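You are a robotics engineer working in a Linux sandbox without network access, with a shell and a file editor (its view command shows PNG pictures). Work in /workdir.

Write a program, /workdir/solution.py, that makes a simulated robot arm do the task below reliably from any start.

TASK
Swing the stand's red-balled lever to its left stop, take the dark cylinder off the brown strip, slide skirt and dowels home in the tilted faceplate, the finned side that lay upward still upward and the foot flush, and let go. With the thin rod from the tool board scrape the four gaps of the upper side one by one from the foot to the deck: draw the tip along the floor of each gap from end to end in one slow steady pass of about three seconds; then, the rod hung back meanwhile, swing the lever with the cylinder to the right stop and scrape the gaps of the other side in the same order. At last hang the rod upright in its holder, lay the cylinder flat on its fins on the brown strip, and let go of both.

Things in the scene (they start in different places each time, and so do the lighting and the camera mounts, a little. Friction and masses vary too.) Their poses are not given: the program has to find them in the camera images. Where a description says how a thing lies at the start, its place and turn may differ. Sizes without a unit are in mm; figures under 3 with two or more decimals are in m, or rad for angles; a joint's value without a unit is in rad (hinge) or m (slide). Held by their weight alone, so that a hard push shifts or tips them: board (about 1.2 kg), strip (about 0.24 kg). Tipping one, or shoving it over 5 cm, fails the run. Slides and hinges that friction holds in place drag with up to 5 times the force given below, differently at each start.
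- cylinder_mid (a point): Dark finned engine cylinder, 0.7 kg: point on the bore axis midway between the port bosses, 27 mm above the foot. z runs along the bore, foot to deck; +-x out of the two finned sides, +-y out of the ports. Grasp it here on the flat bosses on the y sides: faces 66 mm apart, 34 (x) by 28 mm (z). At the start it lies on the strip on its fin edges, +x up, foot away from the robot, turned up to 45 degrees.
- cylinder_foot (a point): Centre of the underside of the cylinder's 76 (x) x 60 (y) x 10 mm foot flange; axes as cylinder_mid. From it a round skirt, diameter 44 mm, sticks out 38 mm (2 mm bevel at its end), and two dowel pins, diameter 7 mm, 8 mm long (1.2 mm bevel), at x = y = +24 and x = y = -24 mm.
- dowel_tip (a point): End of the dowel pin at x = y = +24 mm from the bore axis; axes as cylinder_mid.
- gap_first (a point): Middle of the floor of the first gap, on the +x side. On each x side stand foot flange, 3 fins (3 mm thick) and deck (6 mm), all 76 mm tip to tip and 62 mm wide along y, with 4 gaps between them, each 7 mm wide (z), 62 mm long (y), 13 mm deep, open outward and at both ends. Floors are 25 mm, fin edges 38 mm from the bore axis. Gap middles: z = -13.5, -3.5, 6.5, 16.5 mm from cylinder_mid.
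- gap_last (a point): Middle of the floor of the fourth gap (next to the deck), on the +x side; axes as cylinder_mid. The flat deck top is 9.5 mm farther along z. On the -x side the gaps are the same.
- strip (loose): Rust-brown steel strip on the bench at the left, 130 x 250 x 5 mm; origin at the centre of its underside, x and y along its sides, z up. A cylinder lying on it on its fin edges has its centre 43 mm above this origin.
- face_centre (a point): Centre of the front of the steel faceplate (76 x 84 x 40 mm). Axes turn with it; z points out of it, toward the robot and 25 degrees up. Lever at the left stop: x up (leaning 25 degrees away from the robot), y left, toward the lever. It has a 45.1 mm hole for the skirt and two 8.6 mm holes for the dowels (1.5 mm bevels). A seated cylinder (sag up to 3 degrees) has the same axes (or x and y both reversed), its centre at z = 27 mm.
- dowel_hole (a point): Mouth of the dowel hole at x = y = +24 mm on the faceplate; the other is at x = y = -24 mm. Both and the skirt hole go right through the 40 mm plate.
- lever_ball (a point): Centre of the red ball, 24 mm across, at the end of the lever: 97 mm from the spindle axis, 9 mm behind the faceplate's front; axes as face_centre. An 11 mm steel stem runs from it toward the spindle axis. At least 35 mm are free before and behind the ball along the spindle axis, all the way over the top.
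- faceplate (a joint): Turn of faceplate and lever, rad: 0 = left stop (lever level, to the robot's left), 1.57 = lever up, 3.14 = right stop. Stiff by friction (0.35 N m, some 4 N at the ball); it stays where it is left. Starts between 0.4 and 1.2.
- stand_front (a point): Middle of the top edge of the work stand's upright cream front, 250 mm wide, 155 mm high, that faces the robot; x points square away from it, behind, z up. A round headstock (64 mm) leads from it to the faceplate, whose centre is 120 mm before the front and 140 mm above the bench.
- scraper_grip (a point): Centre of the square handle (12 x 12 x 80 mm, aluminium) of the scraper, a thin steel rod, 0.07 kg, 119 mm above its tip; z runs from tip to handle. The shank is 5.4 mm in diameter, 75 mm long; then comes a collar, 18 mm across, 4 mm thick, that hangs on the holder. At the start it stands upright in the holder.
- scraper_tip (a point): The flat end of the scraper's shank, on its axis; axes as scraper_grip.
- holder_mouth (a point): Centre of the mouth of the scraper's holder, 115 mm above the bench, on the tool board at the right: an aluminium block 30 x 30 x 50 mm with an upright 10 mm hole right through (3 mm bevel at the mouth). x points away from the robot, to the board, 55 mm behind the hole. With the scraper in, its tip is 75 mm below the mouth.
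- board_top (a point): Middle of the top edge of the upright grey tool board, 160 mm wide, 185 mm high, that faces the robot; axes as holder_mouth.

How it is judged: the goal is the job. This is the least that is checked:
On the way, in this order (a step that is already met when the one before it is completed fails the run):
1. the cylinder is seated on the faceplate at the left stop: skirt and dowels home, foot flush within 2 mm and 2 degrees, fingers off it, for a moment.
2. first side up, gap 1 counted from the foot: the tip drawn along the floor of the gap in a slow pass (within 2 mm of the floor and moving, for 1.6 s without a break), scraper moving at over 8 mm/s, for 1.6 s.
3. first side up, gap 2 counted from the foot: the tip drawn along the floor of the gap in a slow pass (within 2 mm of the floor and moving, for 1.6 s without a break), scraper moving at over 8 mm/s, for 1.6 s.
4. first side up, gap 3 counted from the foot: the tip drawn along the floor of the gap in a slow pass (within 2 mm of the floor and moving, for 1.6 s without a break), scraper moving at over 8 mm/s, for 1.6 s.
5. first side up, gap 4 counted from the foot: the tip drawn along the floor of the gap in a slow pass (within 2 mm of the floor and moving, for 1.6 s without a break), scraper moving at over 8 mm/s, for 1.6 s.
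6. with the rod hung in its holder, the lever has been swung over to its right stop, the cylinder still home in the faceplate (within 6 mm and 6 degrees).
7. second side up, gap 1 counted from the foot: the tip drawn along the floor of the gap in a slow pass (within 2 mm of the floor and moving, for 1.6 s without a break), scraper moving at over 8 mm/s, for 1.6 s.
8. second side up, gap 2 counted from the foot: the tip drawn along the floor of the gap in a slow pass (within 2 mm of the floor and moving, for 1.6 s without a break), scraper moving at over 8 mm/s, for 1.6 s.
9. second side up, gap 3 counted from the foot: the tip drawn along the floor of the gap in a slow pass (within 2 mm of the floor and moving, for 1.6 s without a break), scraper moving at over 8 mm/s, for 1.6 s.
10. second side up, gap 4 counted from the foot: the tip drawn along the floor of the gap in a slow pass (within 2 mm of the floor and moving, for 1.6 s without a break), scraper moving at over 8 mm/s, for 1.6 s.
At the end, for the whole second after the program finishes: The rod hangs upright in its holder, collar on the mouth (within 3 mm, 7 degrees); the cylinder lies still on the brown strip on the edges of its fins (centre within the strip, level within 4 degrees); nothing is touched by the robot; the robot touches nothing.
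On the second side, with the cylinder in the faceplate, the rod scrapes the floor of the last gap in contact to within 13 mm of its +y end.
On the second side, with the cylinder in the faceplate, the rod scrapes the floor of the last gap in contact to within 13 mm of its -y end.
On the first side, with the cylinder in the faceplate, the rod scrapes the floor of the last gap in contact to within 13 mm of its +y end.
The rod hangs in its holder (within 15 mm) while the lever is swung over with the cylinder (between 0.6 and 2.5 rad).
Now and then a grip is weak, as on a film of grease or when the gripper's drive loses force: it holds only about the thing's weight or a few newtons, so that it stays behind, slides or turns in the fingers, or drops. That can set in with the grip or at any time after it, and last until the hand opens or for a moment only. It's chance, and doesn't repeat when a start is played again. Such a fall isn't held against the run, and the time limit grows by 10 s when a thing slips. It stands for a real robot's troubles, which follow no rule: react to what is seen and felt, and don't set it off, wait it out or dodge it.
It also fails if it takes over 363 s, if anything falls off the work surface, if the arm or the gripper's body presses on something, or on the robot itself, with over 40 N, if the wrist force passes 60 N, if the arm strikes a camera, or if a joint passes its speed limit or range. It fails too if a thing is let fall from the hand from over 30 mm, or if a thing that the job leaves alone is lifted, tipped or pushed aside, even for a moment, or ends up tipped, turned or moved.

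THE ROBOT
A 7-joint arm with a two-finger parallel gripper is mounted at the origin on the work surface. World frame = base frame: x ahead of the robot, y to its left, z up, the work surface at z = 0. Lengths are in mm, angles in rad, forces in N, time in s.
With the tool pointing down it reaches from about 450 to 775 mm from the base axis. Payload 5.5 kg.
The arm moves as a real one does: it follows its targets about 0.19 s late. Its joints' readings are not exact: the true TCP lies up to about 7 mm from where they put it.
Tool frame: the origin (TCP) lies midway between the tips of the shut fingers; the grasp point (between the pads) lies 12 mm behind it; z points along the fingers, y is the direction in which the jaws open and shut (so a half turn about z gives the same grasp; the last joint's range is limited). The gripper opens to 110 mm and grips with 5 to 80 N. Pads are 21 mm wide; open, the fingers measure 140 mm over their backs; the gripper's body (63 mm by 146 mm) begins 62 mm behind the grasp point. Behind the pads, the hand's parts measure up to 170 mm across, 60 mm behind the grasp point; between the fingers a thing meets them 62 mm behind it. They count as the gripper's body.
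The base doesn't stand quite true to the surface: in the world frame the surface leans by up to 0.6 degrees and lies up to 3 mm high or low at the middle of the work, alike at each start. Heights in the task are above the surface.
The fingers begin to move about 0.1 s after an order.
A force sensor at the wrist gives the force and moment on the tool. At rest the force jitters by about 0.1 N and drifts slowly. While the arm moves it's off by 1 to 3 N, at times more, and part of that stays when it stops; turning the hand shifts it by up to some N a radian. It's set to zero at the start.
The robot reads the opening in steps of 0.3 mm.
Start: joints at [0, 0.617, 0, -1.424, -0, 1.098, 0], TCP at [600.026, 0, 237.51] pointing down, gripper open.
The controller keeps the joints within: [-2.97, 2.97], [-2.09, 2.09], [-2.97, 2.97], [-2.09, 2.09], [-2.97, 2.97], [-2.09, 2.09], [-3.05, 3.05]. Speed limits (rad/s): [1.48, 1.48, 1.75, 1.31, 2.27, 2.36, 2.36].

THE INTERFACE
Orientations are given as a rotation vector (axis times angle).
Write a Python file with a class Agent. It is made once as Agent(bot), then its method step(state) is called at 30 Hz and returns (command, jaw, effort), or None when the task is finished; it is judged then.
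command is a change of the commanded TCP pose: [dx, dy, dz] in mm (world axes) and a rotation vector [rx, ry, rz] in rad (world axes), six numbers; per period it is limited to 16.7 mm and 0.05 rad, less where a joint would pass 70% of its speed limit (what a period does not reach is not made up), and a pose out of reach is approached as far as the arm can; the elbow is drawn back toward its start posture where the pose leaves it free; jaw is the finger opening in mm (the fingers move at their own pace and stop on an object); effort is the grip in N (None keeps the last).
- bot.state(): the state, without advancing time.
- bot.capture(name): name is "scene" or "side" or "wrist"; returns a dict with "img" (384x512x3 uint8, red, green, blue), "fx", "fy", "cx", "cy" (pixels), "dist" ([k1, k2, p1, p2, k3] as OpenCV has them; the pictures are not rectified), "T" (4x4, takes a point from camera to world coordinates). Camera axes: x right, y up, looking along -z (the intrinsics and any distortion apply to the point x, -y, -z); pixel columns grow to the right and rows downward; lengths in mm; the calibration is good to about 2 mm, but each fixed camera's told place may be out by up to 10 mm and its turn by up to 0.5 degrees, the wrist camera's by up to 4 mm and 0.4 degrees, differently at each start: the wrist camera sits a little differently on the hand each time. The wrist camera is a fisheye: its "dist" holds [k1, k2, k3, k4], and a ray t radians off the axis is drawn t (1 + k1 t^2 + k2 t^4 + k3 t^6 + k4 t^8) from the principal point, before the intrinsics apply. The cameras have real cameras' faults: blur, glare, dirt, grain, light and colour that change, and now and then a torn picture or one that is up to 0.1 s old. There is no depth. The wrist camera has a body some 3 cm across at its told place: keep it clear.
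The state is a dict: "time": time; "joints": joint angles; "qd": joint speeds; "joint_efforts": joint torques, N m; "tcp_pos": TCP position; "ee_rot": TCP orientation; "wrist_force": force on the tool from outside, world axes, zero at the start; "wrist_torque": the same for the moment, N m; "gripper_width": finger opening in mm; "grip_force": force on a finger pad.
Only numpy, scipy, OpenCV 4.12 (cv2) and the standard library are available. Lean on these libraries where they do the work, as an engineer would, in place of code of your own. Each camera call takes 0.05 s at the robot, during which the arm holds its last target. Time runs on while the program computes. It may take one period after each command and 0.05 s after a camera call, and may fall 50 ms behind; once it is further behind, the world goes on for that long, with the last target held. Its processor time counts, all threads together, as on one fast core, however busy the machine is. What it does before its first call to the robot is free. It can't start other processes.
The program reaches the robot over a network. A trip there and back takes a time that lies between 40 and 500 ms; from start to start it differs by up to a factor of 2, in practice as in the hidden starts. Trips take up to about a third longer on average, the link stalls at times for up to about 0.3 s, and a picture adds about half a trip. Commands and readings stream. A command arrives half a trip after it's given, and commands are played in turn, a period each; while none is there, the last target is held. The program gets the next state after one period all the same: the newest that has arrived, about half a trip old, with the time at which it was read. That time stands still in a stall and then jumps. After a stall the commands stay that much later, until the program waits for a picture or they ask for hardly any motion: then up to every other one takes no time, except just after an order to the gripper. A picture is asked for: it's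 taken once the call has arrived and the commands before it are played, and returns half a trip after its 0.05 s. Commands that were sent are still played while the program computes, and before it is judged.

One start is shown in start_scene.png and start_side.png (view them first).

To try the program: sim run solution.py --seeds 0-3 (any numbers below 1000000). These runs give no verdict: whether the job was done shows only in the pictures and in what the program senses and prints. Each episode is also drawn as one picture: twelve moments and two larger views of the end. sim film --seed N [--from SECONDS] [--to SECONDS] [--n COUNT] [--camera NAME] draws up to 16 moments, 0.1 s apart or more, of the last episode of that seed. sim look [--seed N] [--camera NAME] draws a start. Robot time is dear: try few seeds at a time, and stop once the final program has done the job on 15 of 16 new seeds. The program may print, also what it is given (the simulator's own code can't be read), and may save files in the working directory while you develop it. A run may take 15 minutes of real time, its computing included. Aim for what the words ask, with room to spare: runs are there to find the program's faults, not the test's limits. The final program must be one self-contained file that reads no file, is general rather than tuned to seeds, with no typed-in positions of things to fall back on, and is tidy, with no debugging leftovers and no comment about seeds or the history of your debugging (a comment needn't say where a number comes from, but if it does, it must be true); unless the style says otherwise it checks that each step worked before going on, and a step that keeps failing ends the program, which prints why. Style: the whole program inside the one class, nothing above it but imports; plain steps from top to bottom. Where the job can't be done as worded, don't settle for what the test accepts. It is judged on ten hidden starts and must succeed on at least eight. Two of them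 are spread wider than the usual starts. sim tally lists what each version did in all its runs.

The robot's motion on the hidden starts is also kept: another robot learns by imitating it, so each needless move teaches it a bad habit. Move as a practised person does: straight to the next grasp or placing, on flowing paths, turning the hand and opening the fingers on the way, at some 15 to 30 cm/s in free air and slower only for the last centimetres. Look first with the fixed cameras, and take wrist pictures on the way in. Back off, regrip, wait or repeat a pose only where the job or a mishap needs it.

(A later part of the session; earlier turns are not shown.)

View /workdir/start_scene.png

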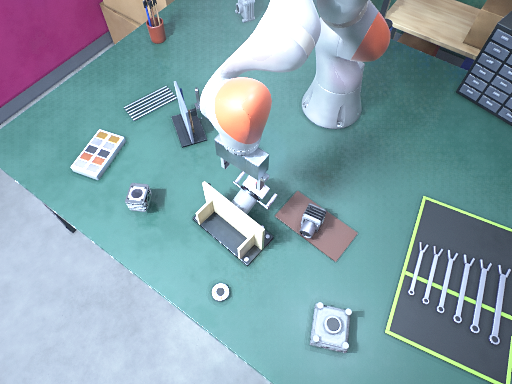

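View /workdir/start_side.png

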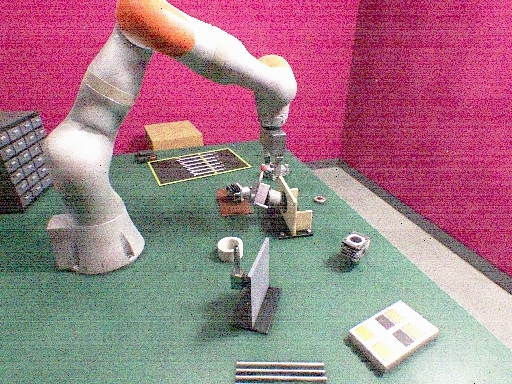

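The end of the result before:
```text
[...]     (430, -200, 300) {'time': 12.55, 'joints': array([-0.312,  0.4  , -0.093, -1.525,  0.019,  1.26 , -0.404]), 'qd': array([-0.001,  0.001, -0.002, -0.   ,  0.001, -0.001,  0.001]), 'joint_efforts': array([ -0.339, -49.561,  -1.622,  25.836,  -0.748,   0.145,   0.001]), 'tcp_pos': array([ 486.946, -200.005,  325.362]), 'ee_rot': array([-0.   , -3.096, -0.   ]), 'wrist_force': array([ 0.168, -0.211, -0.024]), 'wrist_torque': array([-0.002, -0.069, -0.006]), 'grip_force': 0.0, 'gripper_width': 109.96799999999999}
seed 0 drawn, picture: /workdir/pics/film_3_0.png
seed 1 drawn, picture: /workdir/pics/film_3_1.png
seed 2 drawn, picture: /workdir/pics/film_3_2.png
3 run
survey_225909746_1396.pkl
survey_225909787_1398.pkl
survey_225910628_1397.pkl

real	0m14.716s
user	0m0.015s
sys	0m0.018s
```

```bash
cd /workdir; cat > show.py <<'E'
import pickle,glob,cv2,numpy as np
for k,f in enumerate(sorted(glob.glob('d/survey*'))):
    P,L=pickle.load(open(f,'rb'))
    w=[cv2.resize(c['img'][...,::-1],None,fx=1.6,fy=1.6,interpolation=cv2.INTER_CUBIC) for c in P if c['name']=='wrist'][1:]
    cv2.imwrite(f'w{k}.png',np.vstack([np.hstack(w[:2]),np.hstack(w[2:4])]))
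    print(f,P[0]['T'][:3,3])
E
python3 show.py
```

View /workdir/w0.png

View /workdir/w1.png

View /workdir/w2.png

View /workdir/pics/film_3_0.png

```text
d/survey_225909746_1396.pkl [1041.10579365  345.23539453 1232.81285255]
d/survey_225909787_1398.pkl [1059.15756392  354.75067889 1214.71182874]
d/survey_225910628_1397.pkl [1045.68846563  325.30553895 1190.46385358]
```

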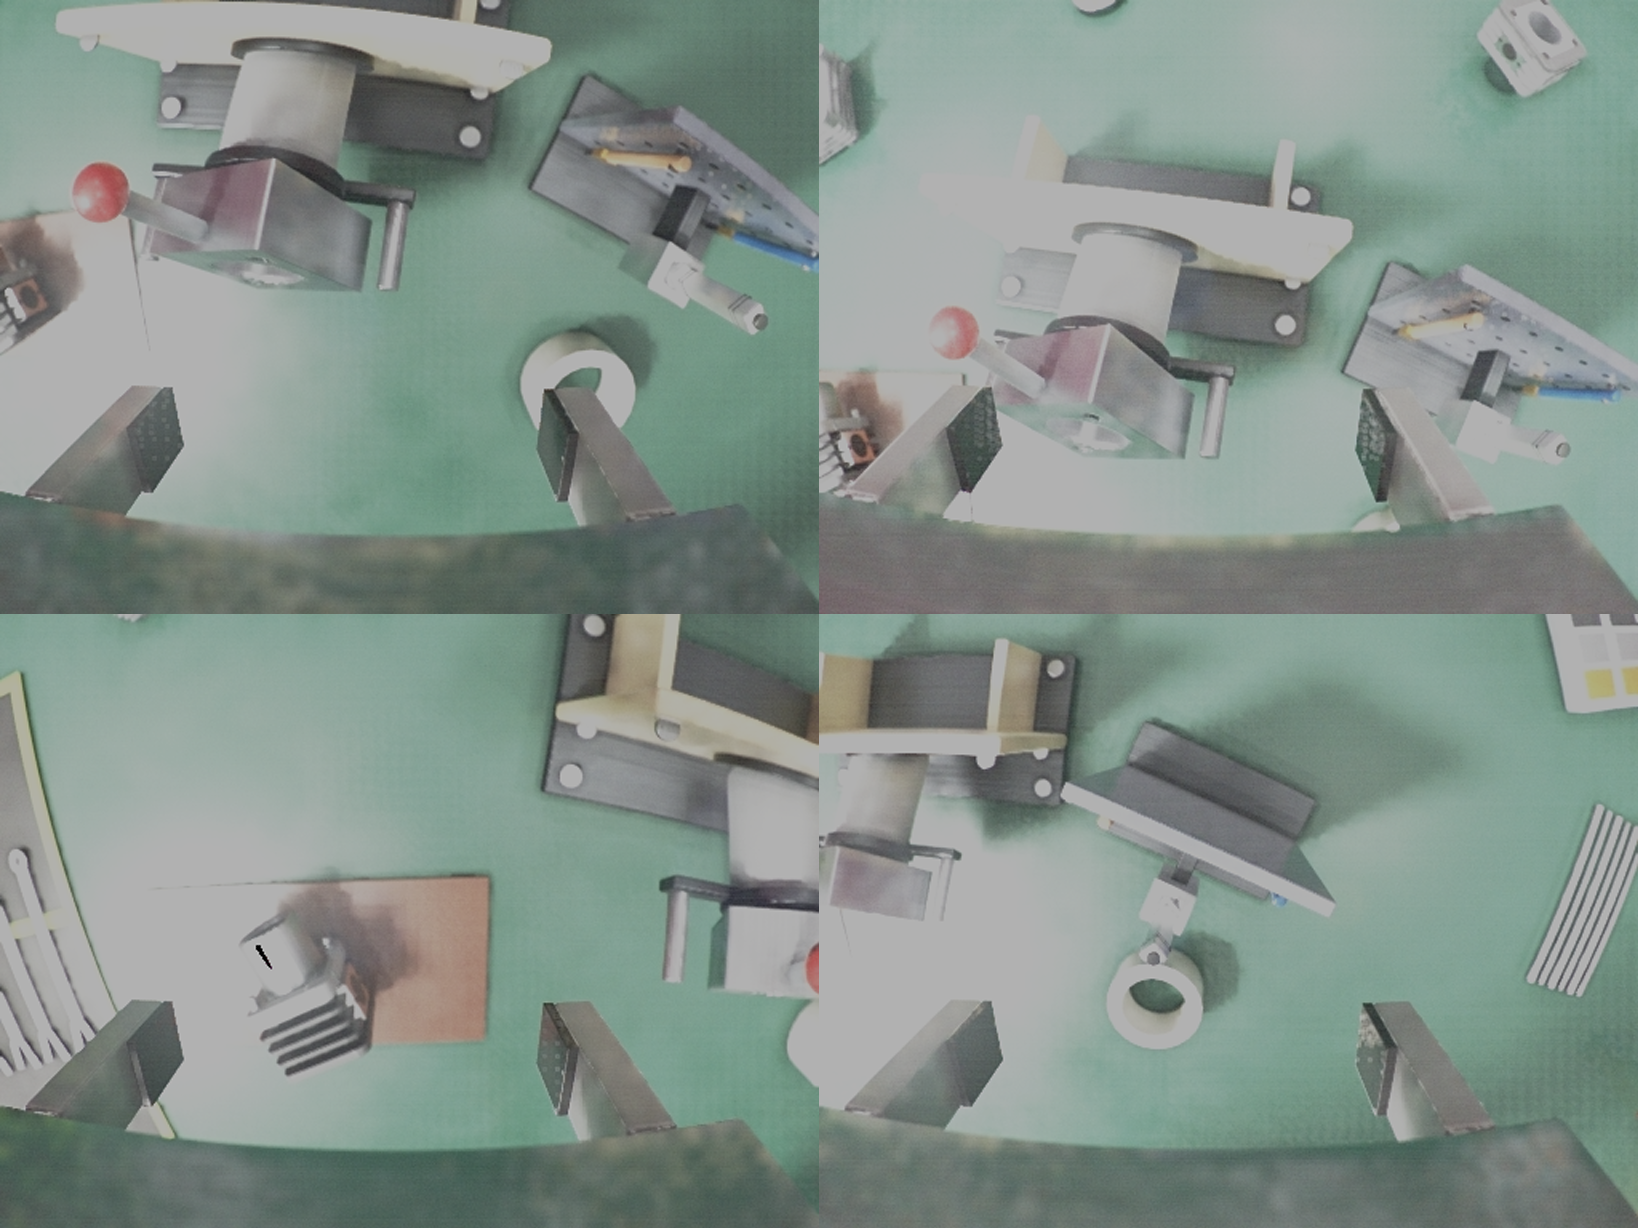

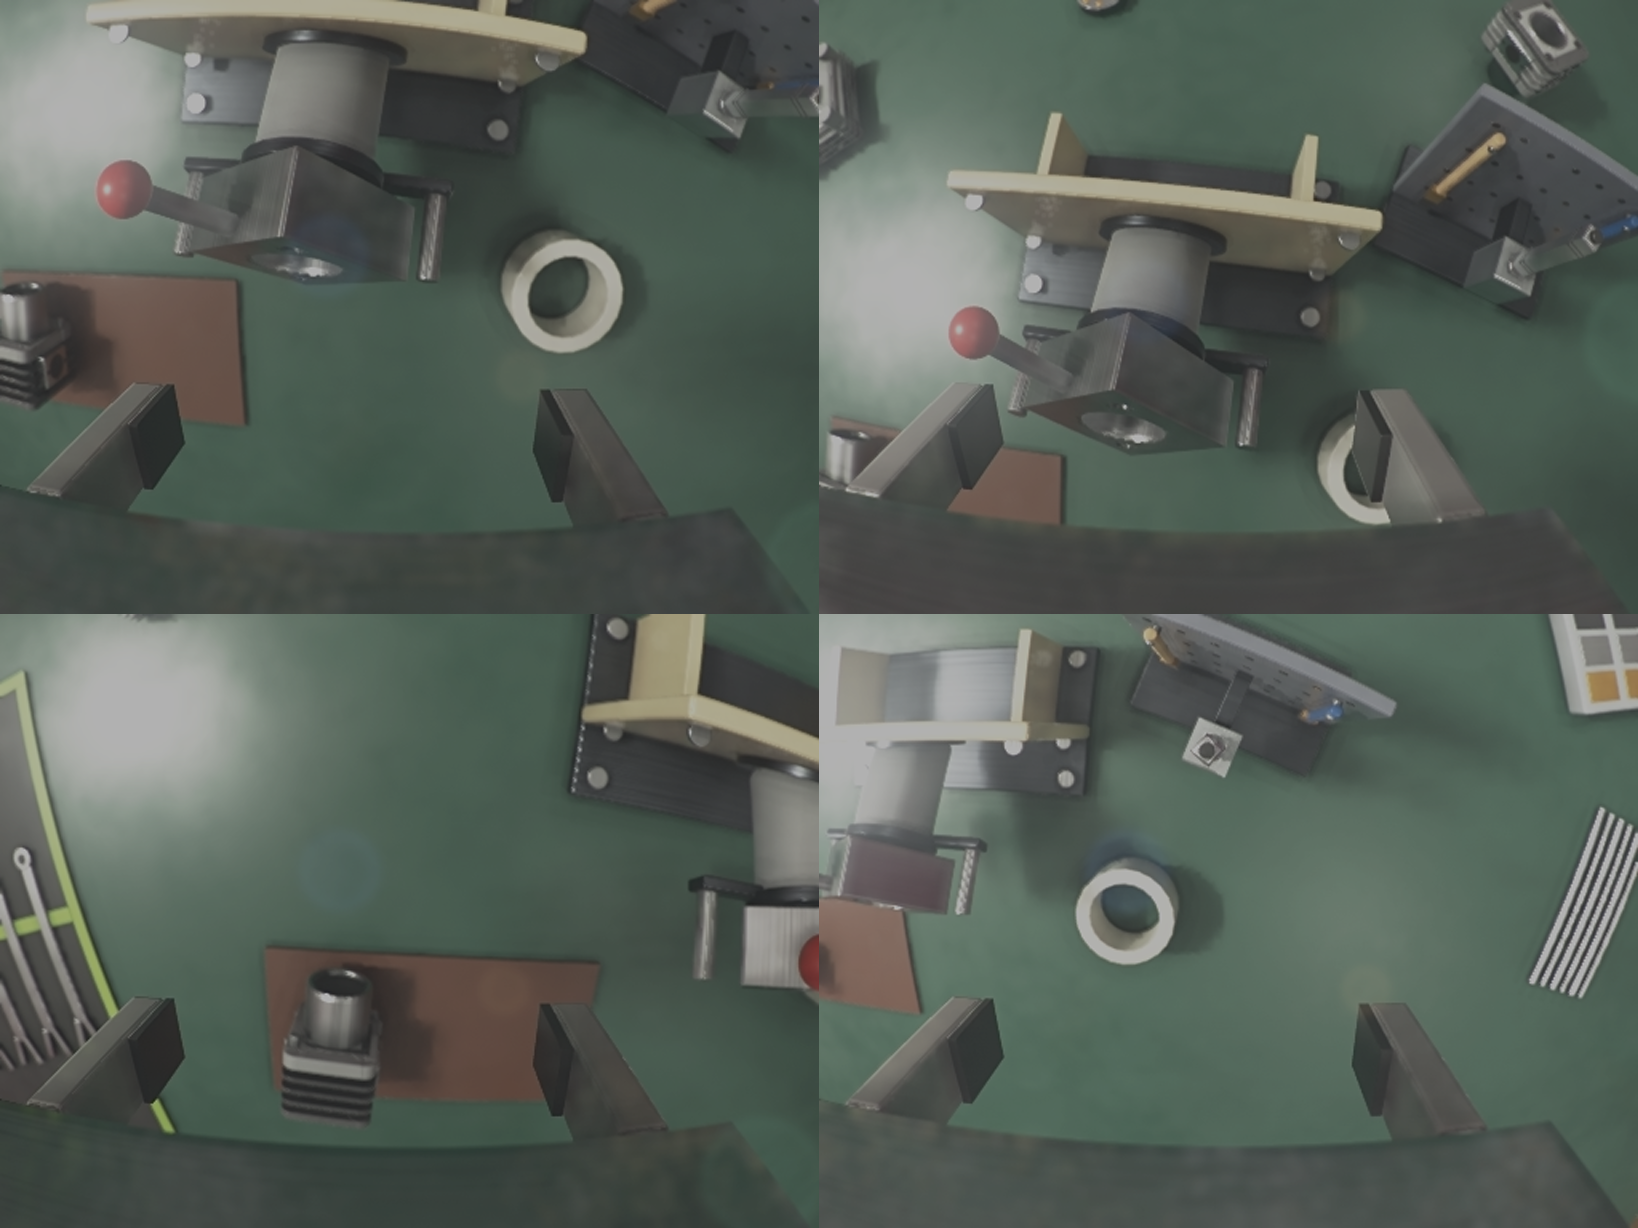

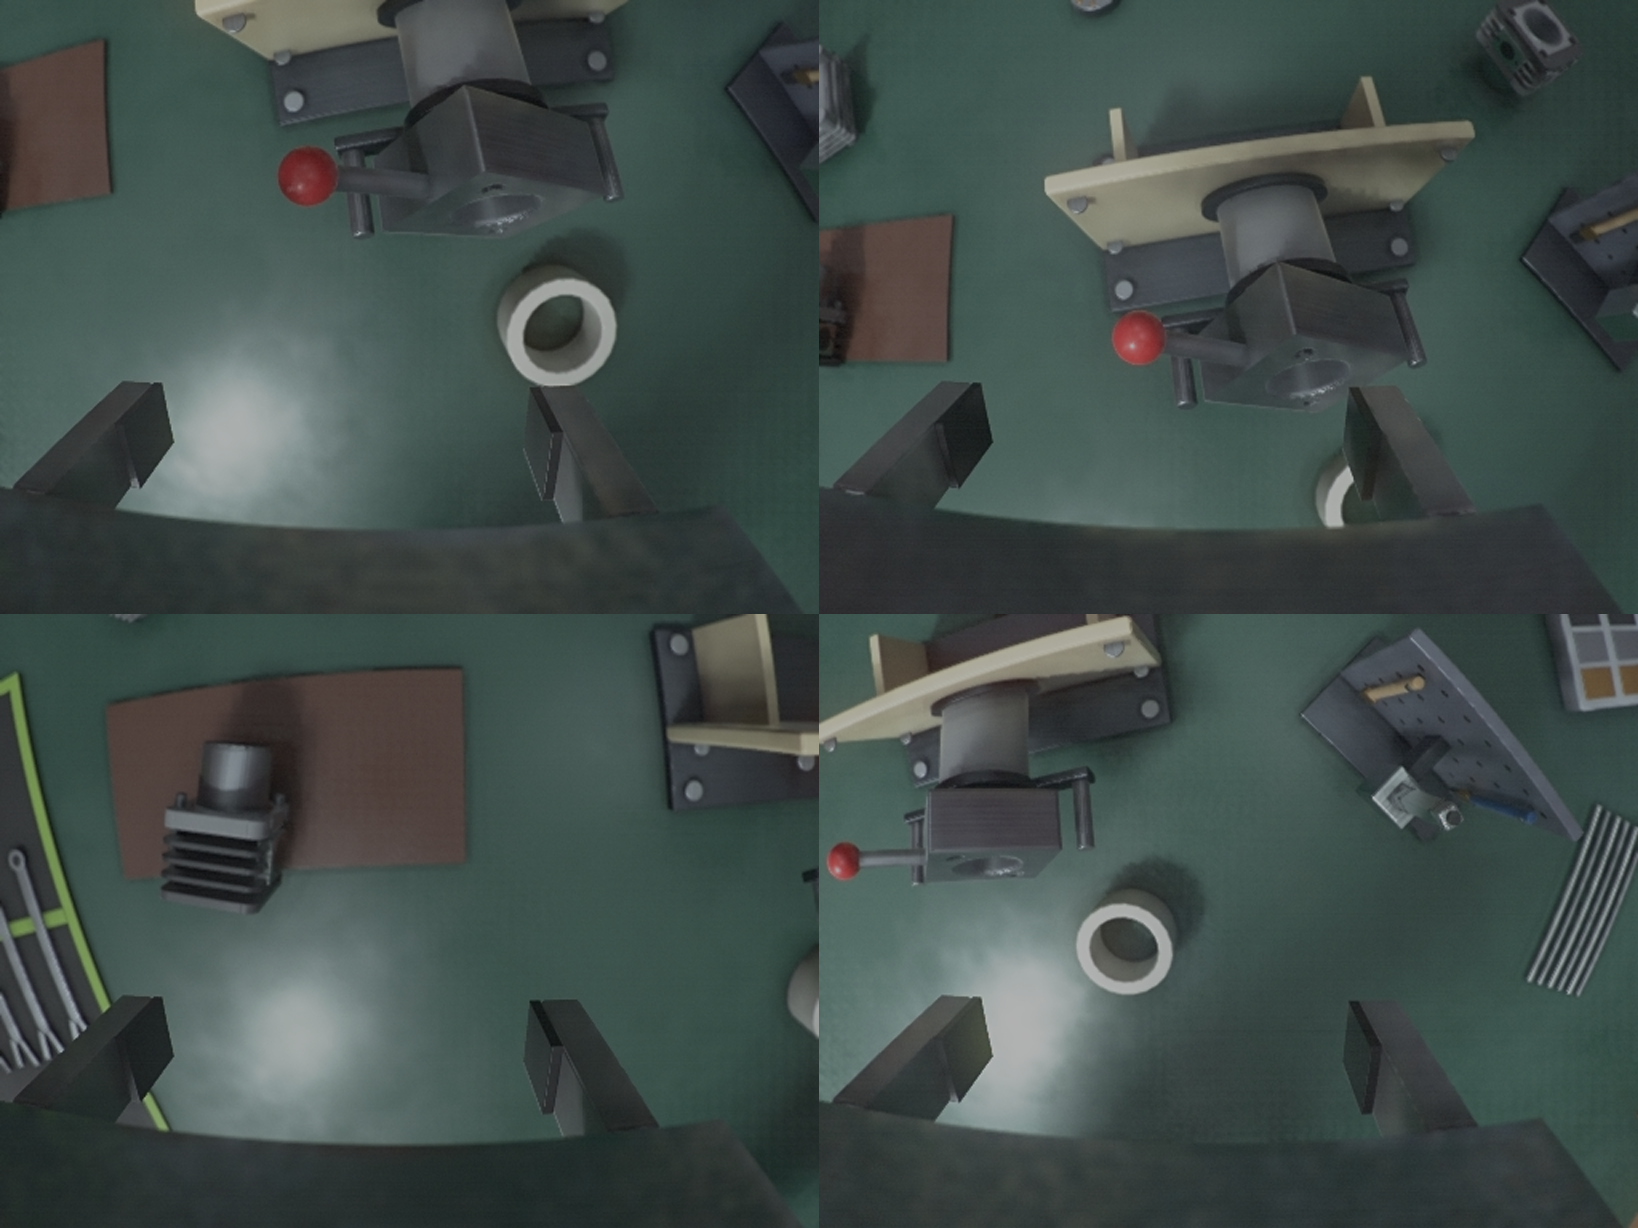

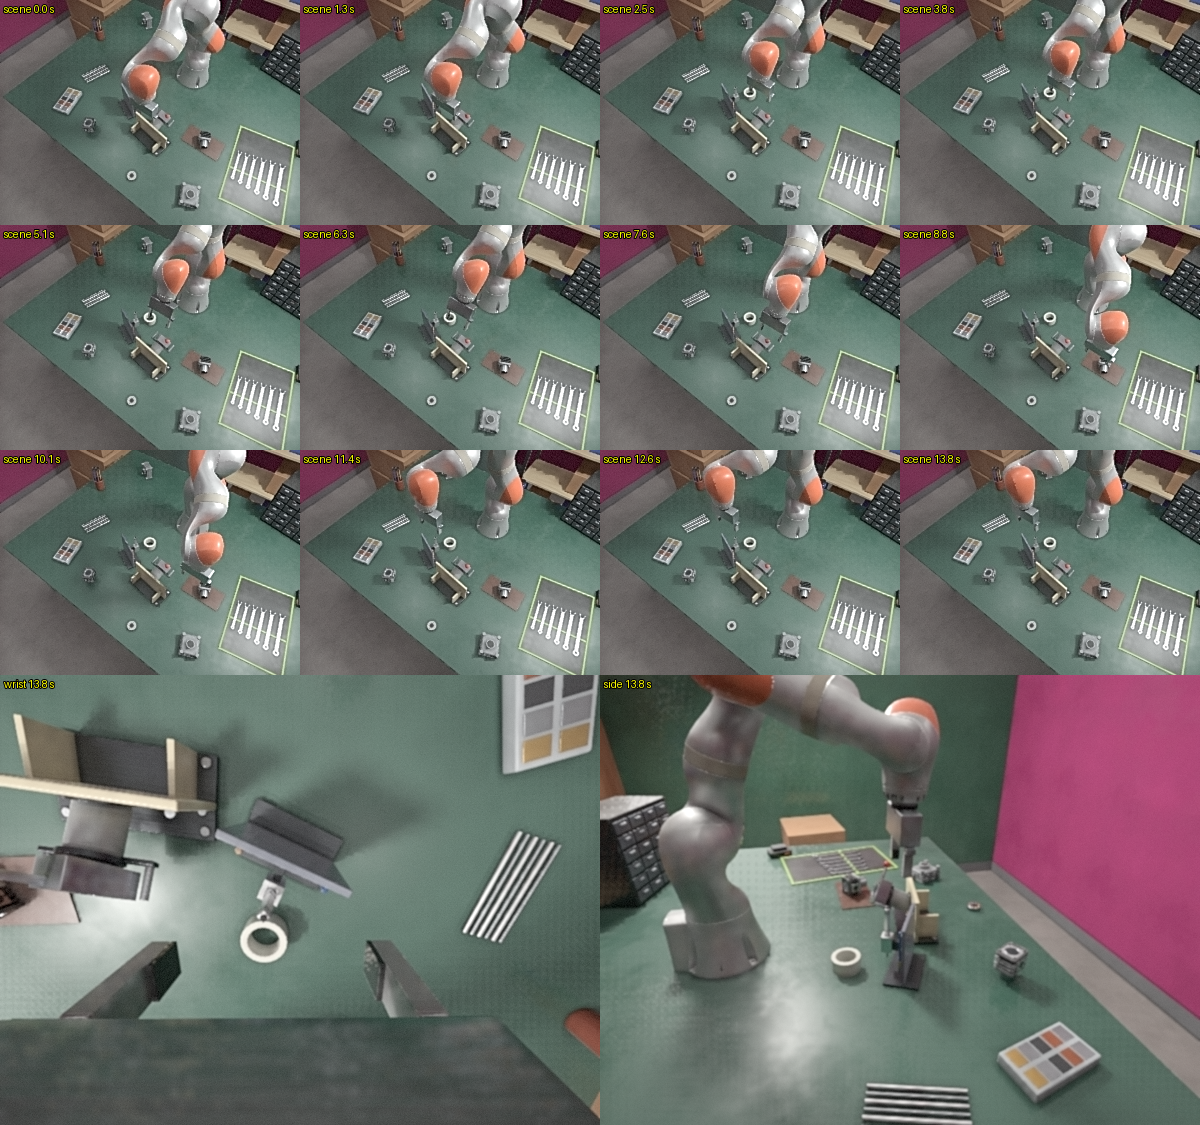

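```bash
cd /workdir; cat > snap.py <<'E'
import numpy as np, pickle, time, os
class Agent:
    def __init__(s,bot): s.bot=bot
    def step(s,st):
        P=[]
        for n in ('scene','side','wrist'):
            c=s.bot.capture(n); c['name']=n; c['st']=s.bot.state(); P.append(c)
        tag=int(P[0]['T'][0,3]*1000)
        pickle.dump((P,[st]),open(f'/workdir/d/snap_{tag}.pkl','wb')); print(tag,P[-1]['st']['time'])
E
sim run snap.py --seeds 3-26 | grep -A0 -E "^seed.*ran|^    [0-9]" | paste - - 
python3 - <<'E'
import pickle,glob,cv2,numpy as np
F=sorted(glob.glob('d/snap*'))
D=[pickle.load(open(f,'rb'))[0] for f in F]
cv2.imwrite('m.png',np.vstack([np.hstack([D[i*4+j][0]['img'][60:330,90:450,::-1] for j in range(4)]) for i in range(6)]))
cv2.imwrite('m2.png',np.vstack([np.hstack([cv2.resize(D[i*4+j][2]['img'][...,::-1],(384,288)) for j in range(4)]) for i in range(6)]))
E
```

View /workdir/m.png

View /workdir/m2.png

```text
seed 3: ran (1.84 s)	--
    1059680 0.5	seed 4: ran (2.0 s)
--	    1056820 0.6417
seed 5: ran (1.92 s)	--
    1049368 0.575	seed 6: ran (1.99 s)
--	    1043720 0.6333
seed 7: ran (2.13 s)	--
    1034342 0.75	seed 8: ran (1.98 s)
--	    1076772 0.625
seed 9: ran (1.87 s)	--
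    1046244 0.5333	seed 10: ran (1.9 s)
--	    1044232 0.55
seed 11: ran (2.09 s)	--
    1035138 0.725	seed 12: ran (2.11 s)
--	    1046892 0.7417
seed 13: ran (2.03 s)	--
    1063374 0.6667	seed 14: ran (1.96 s)
--	    1058762 0.6
seed 15: ran (1.84 s)	--
    1041781 0.5	seed 16: ran (1.92 s)
--	    1066639 0.575
seed 17: ran (1.94 s)	--
    1056069 0.5917	seed 18: ran (2.11 s)
--	    1053912 0.7333
seed 19: ran (2.03 s)	--
    1069062 0.6667	seed 20: ran (1.88 s)
--	    1052311 0.5333
seed 21: ran (2.02 s)	--
    1040991 0.6583	seed 22: ran (1.81 s)
--	    1051327 0.4667
seed 23: ran (1.92 s)	--
    1045212 0.5667	seed 24: ran (1.92 s)
--	    1054876 0.5667
seed 25: ran (2.05 s)	--
    1046988 0.6833	seed 26: ran (1.84 s)
--	    1051654 0.5
```

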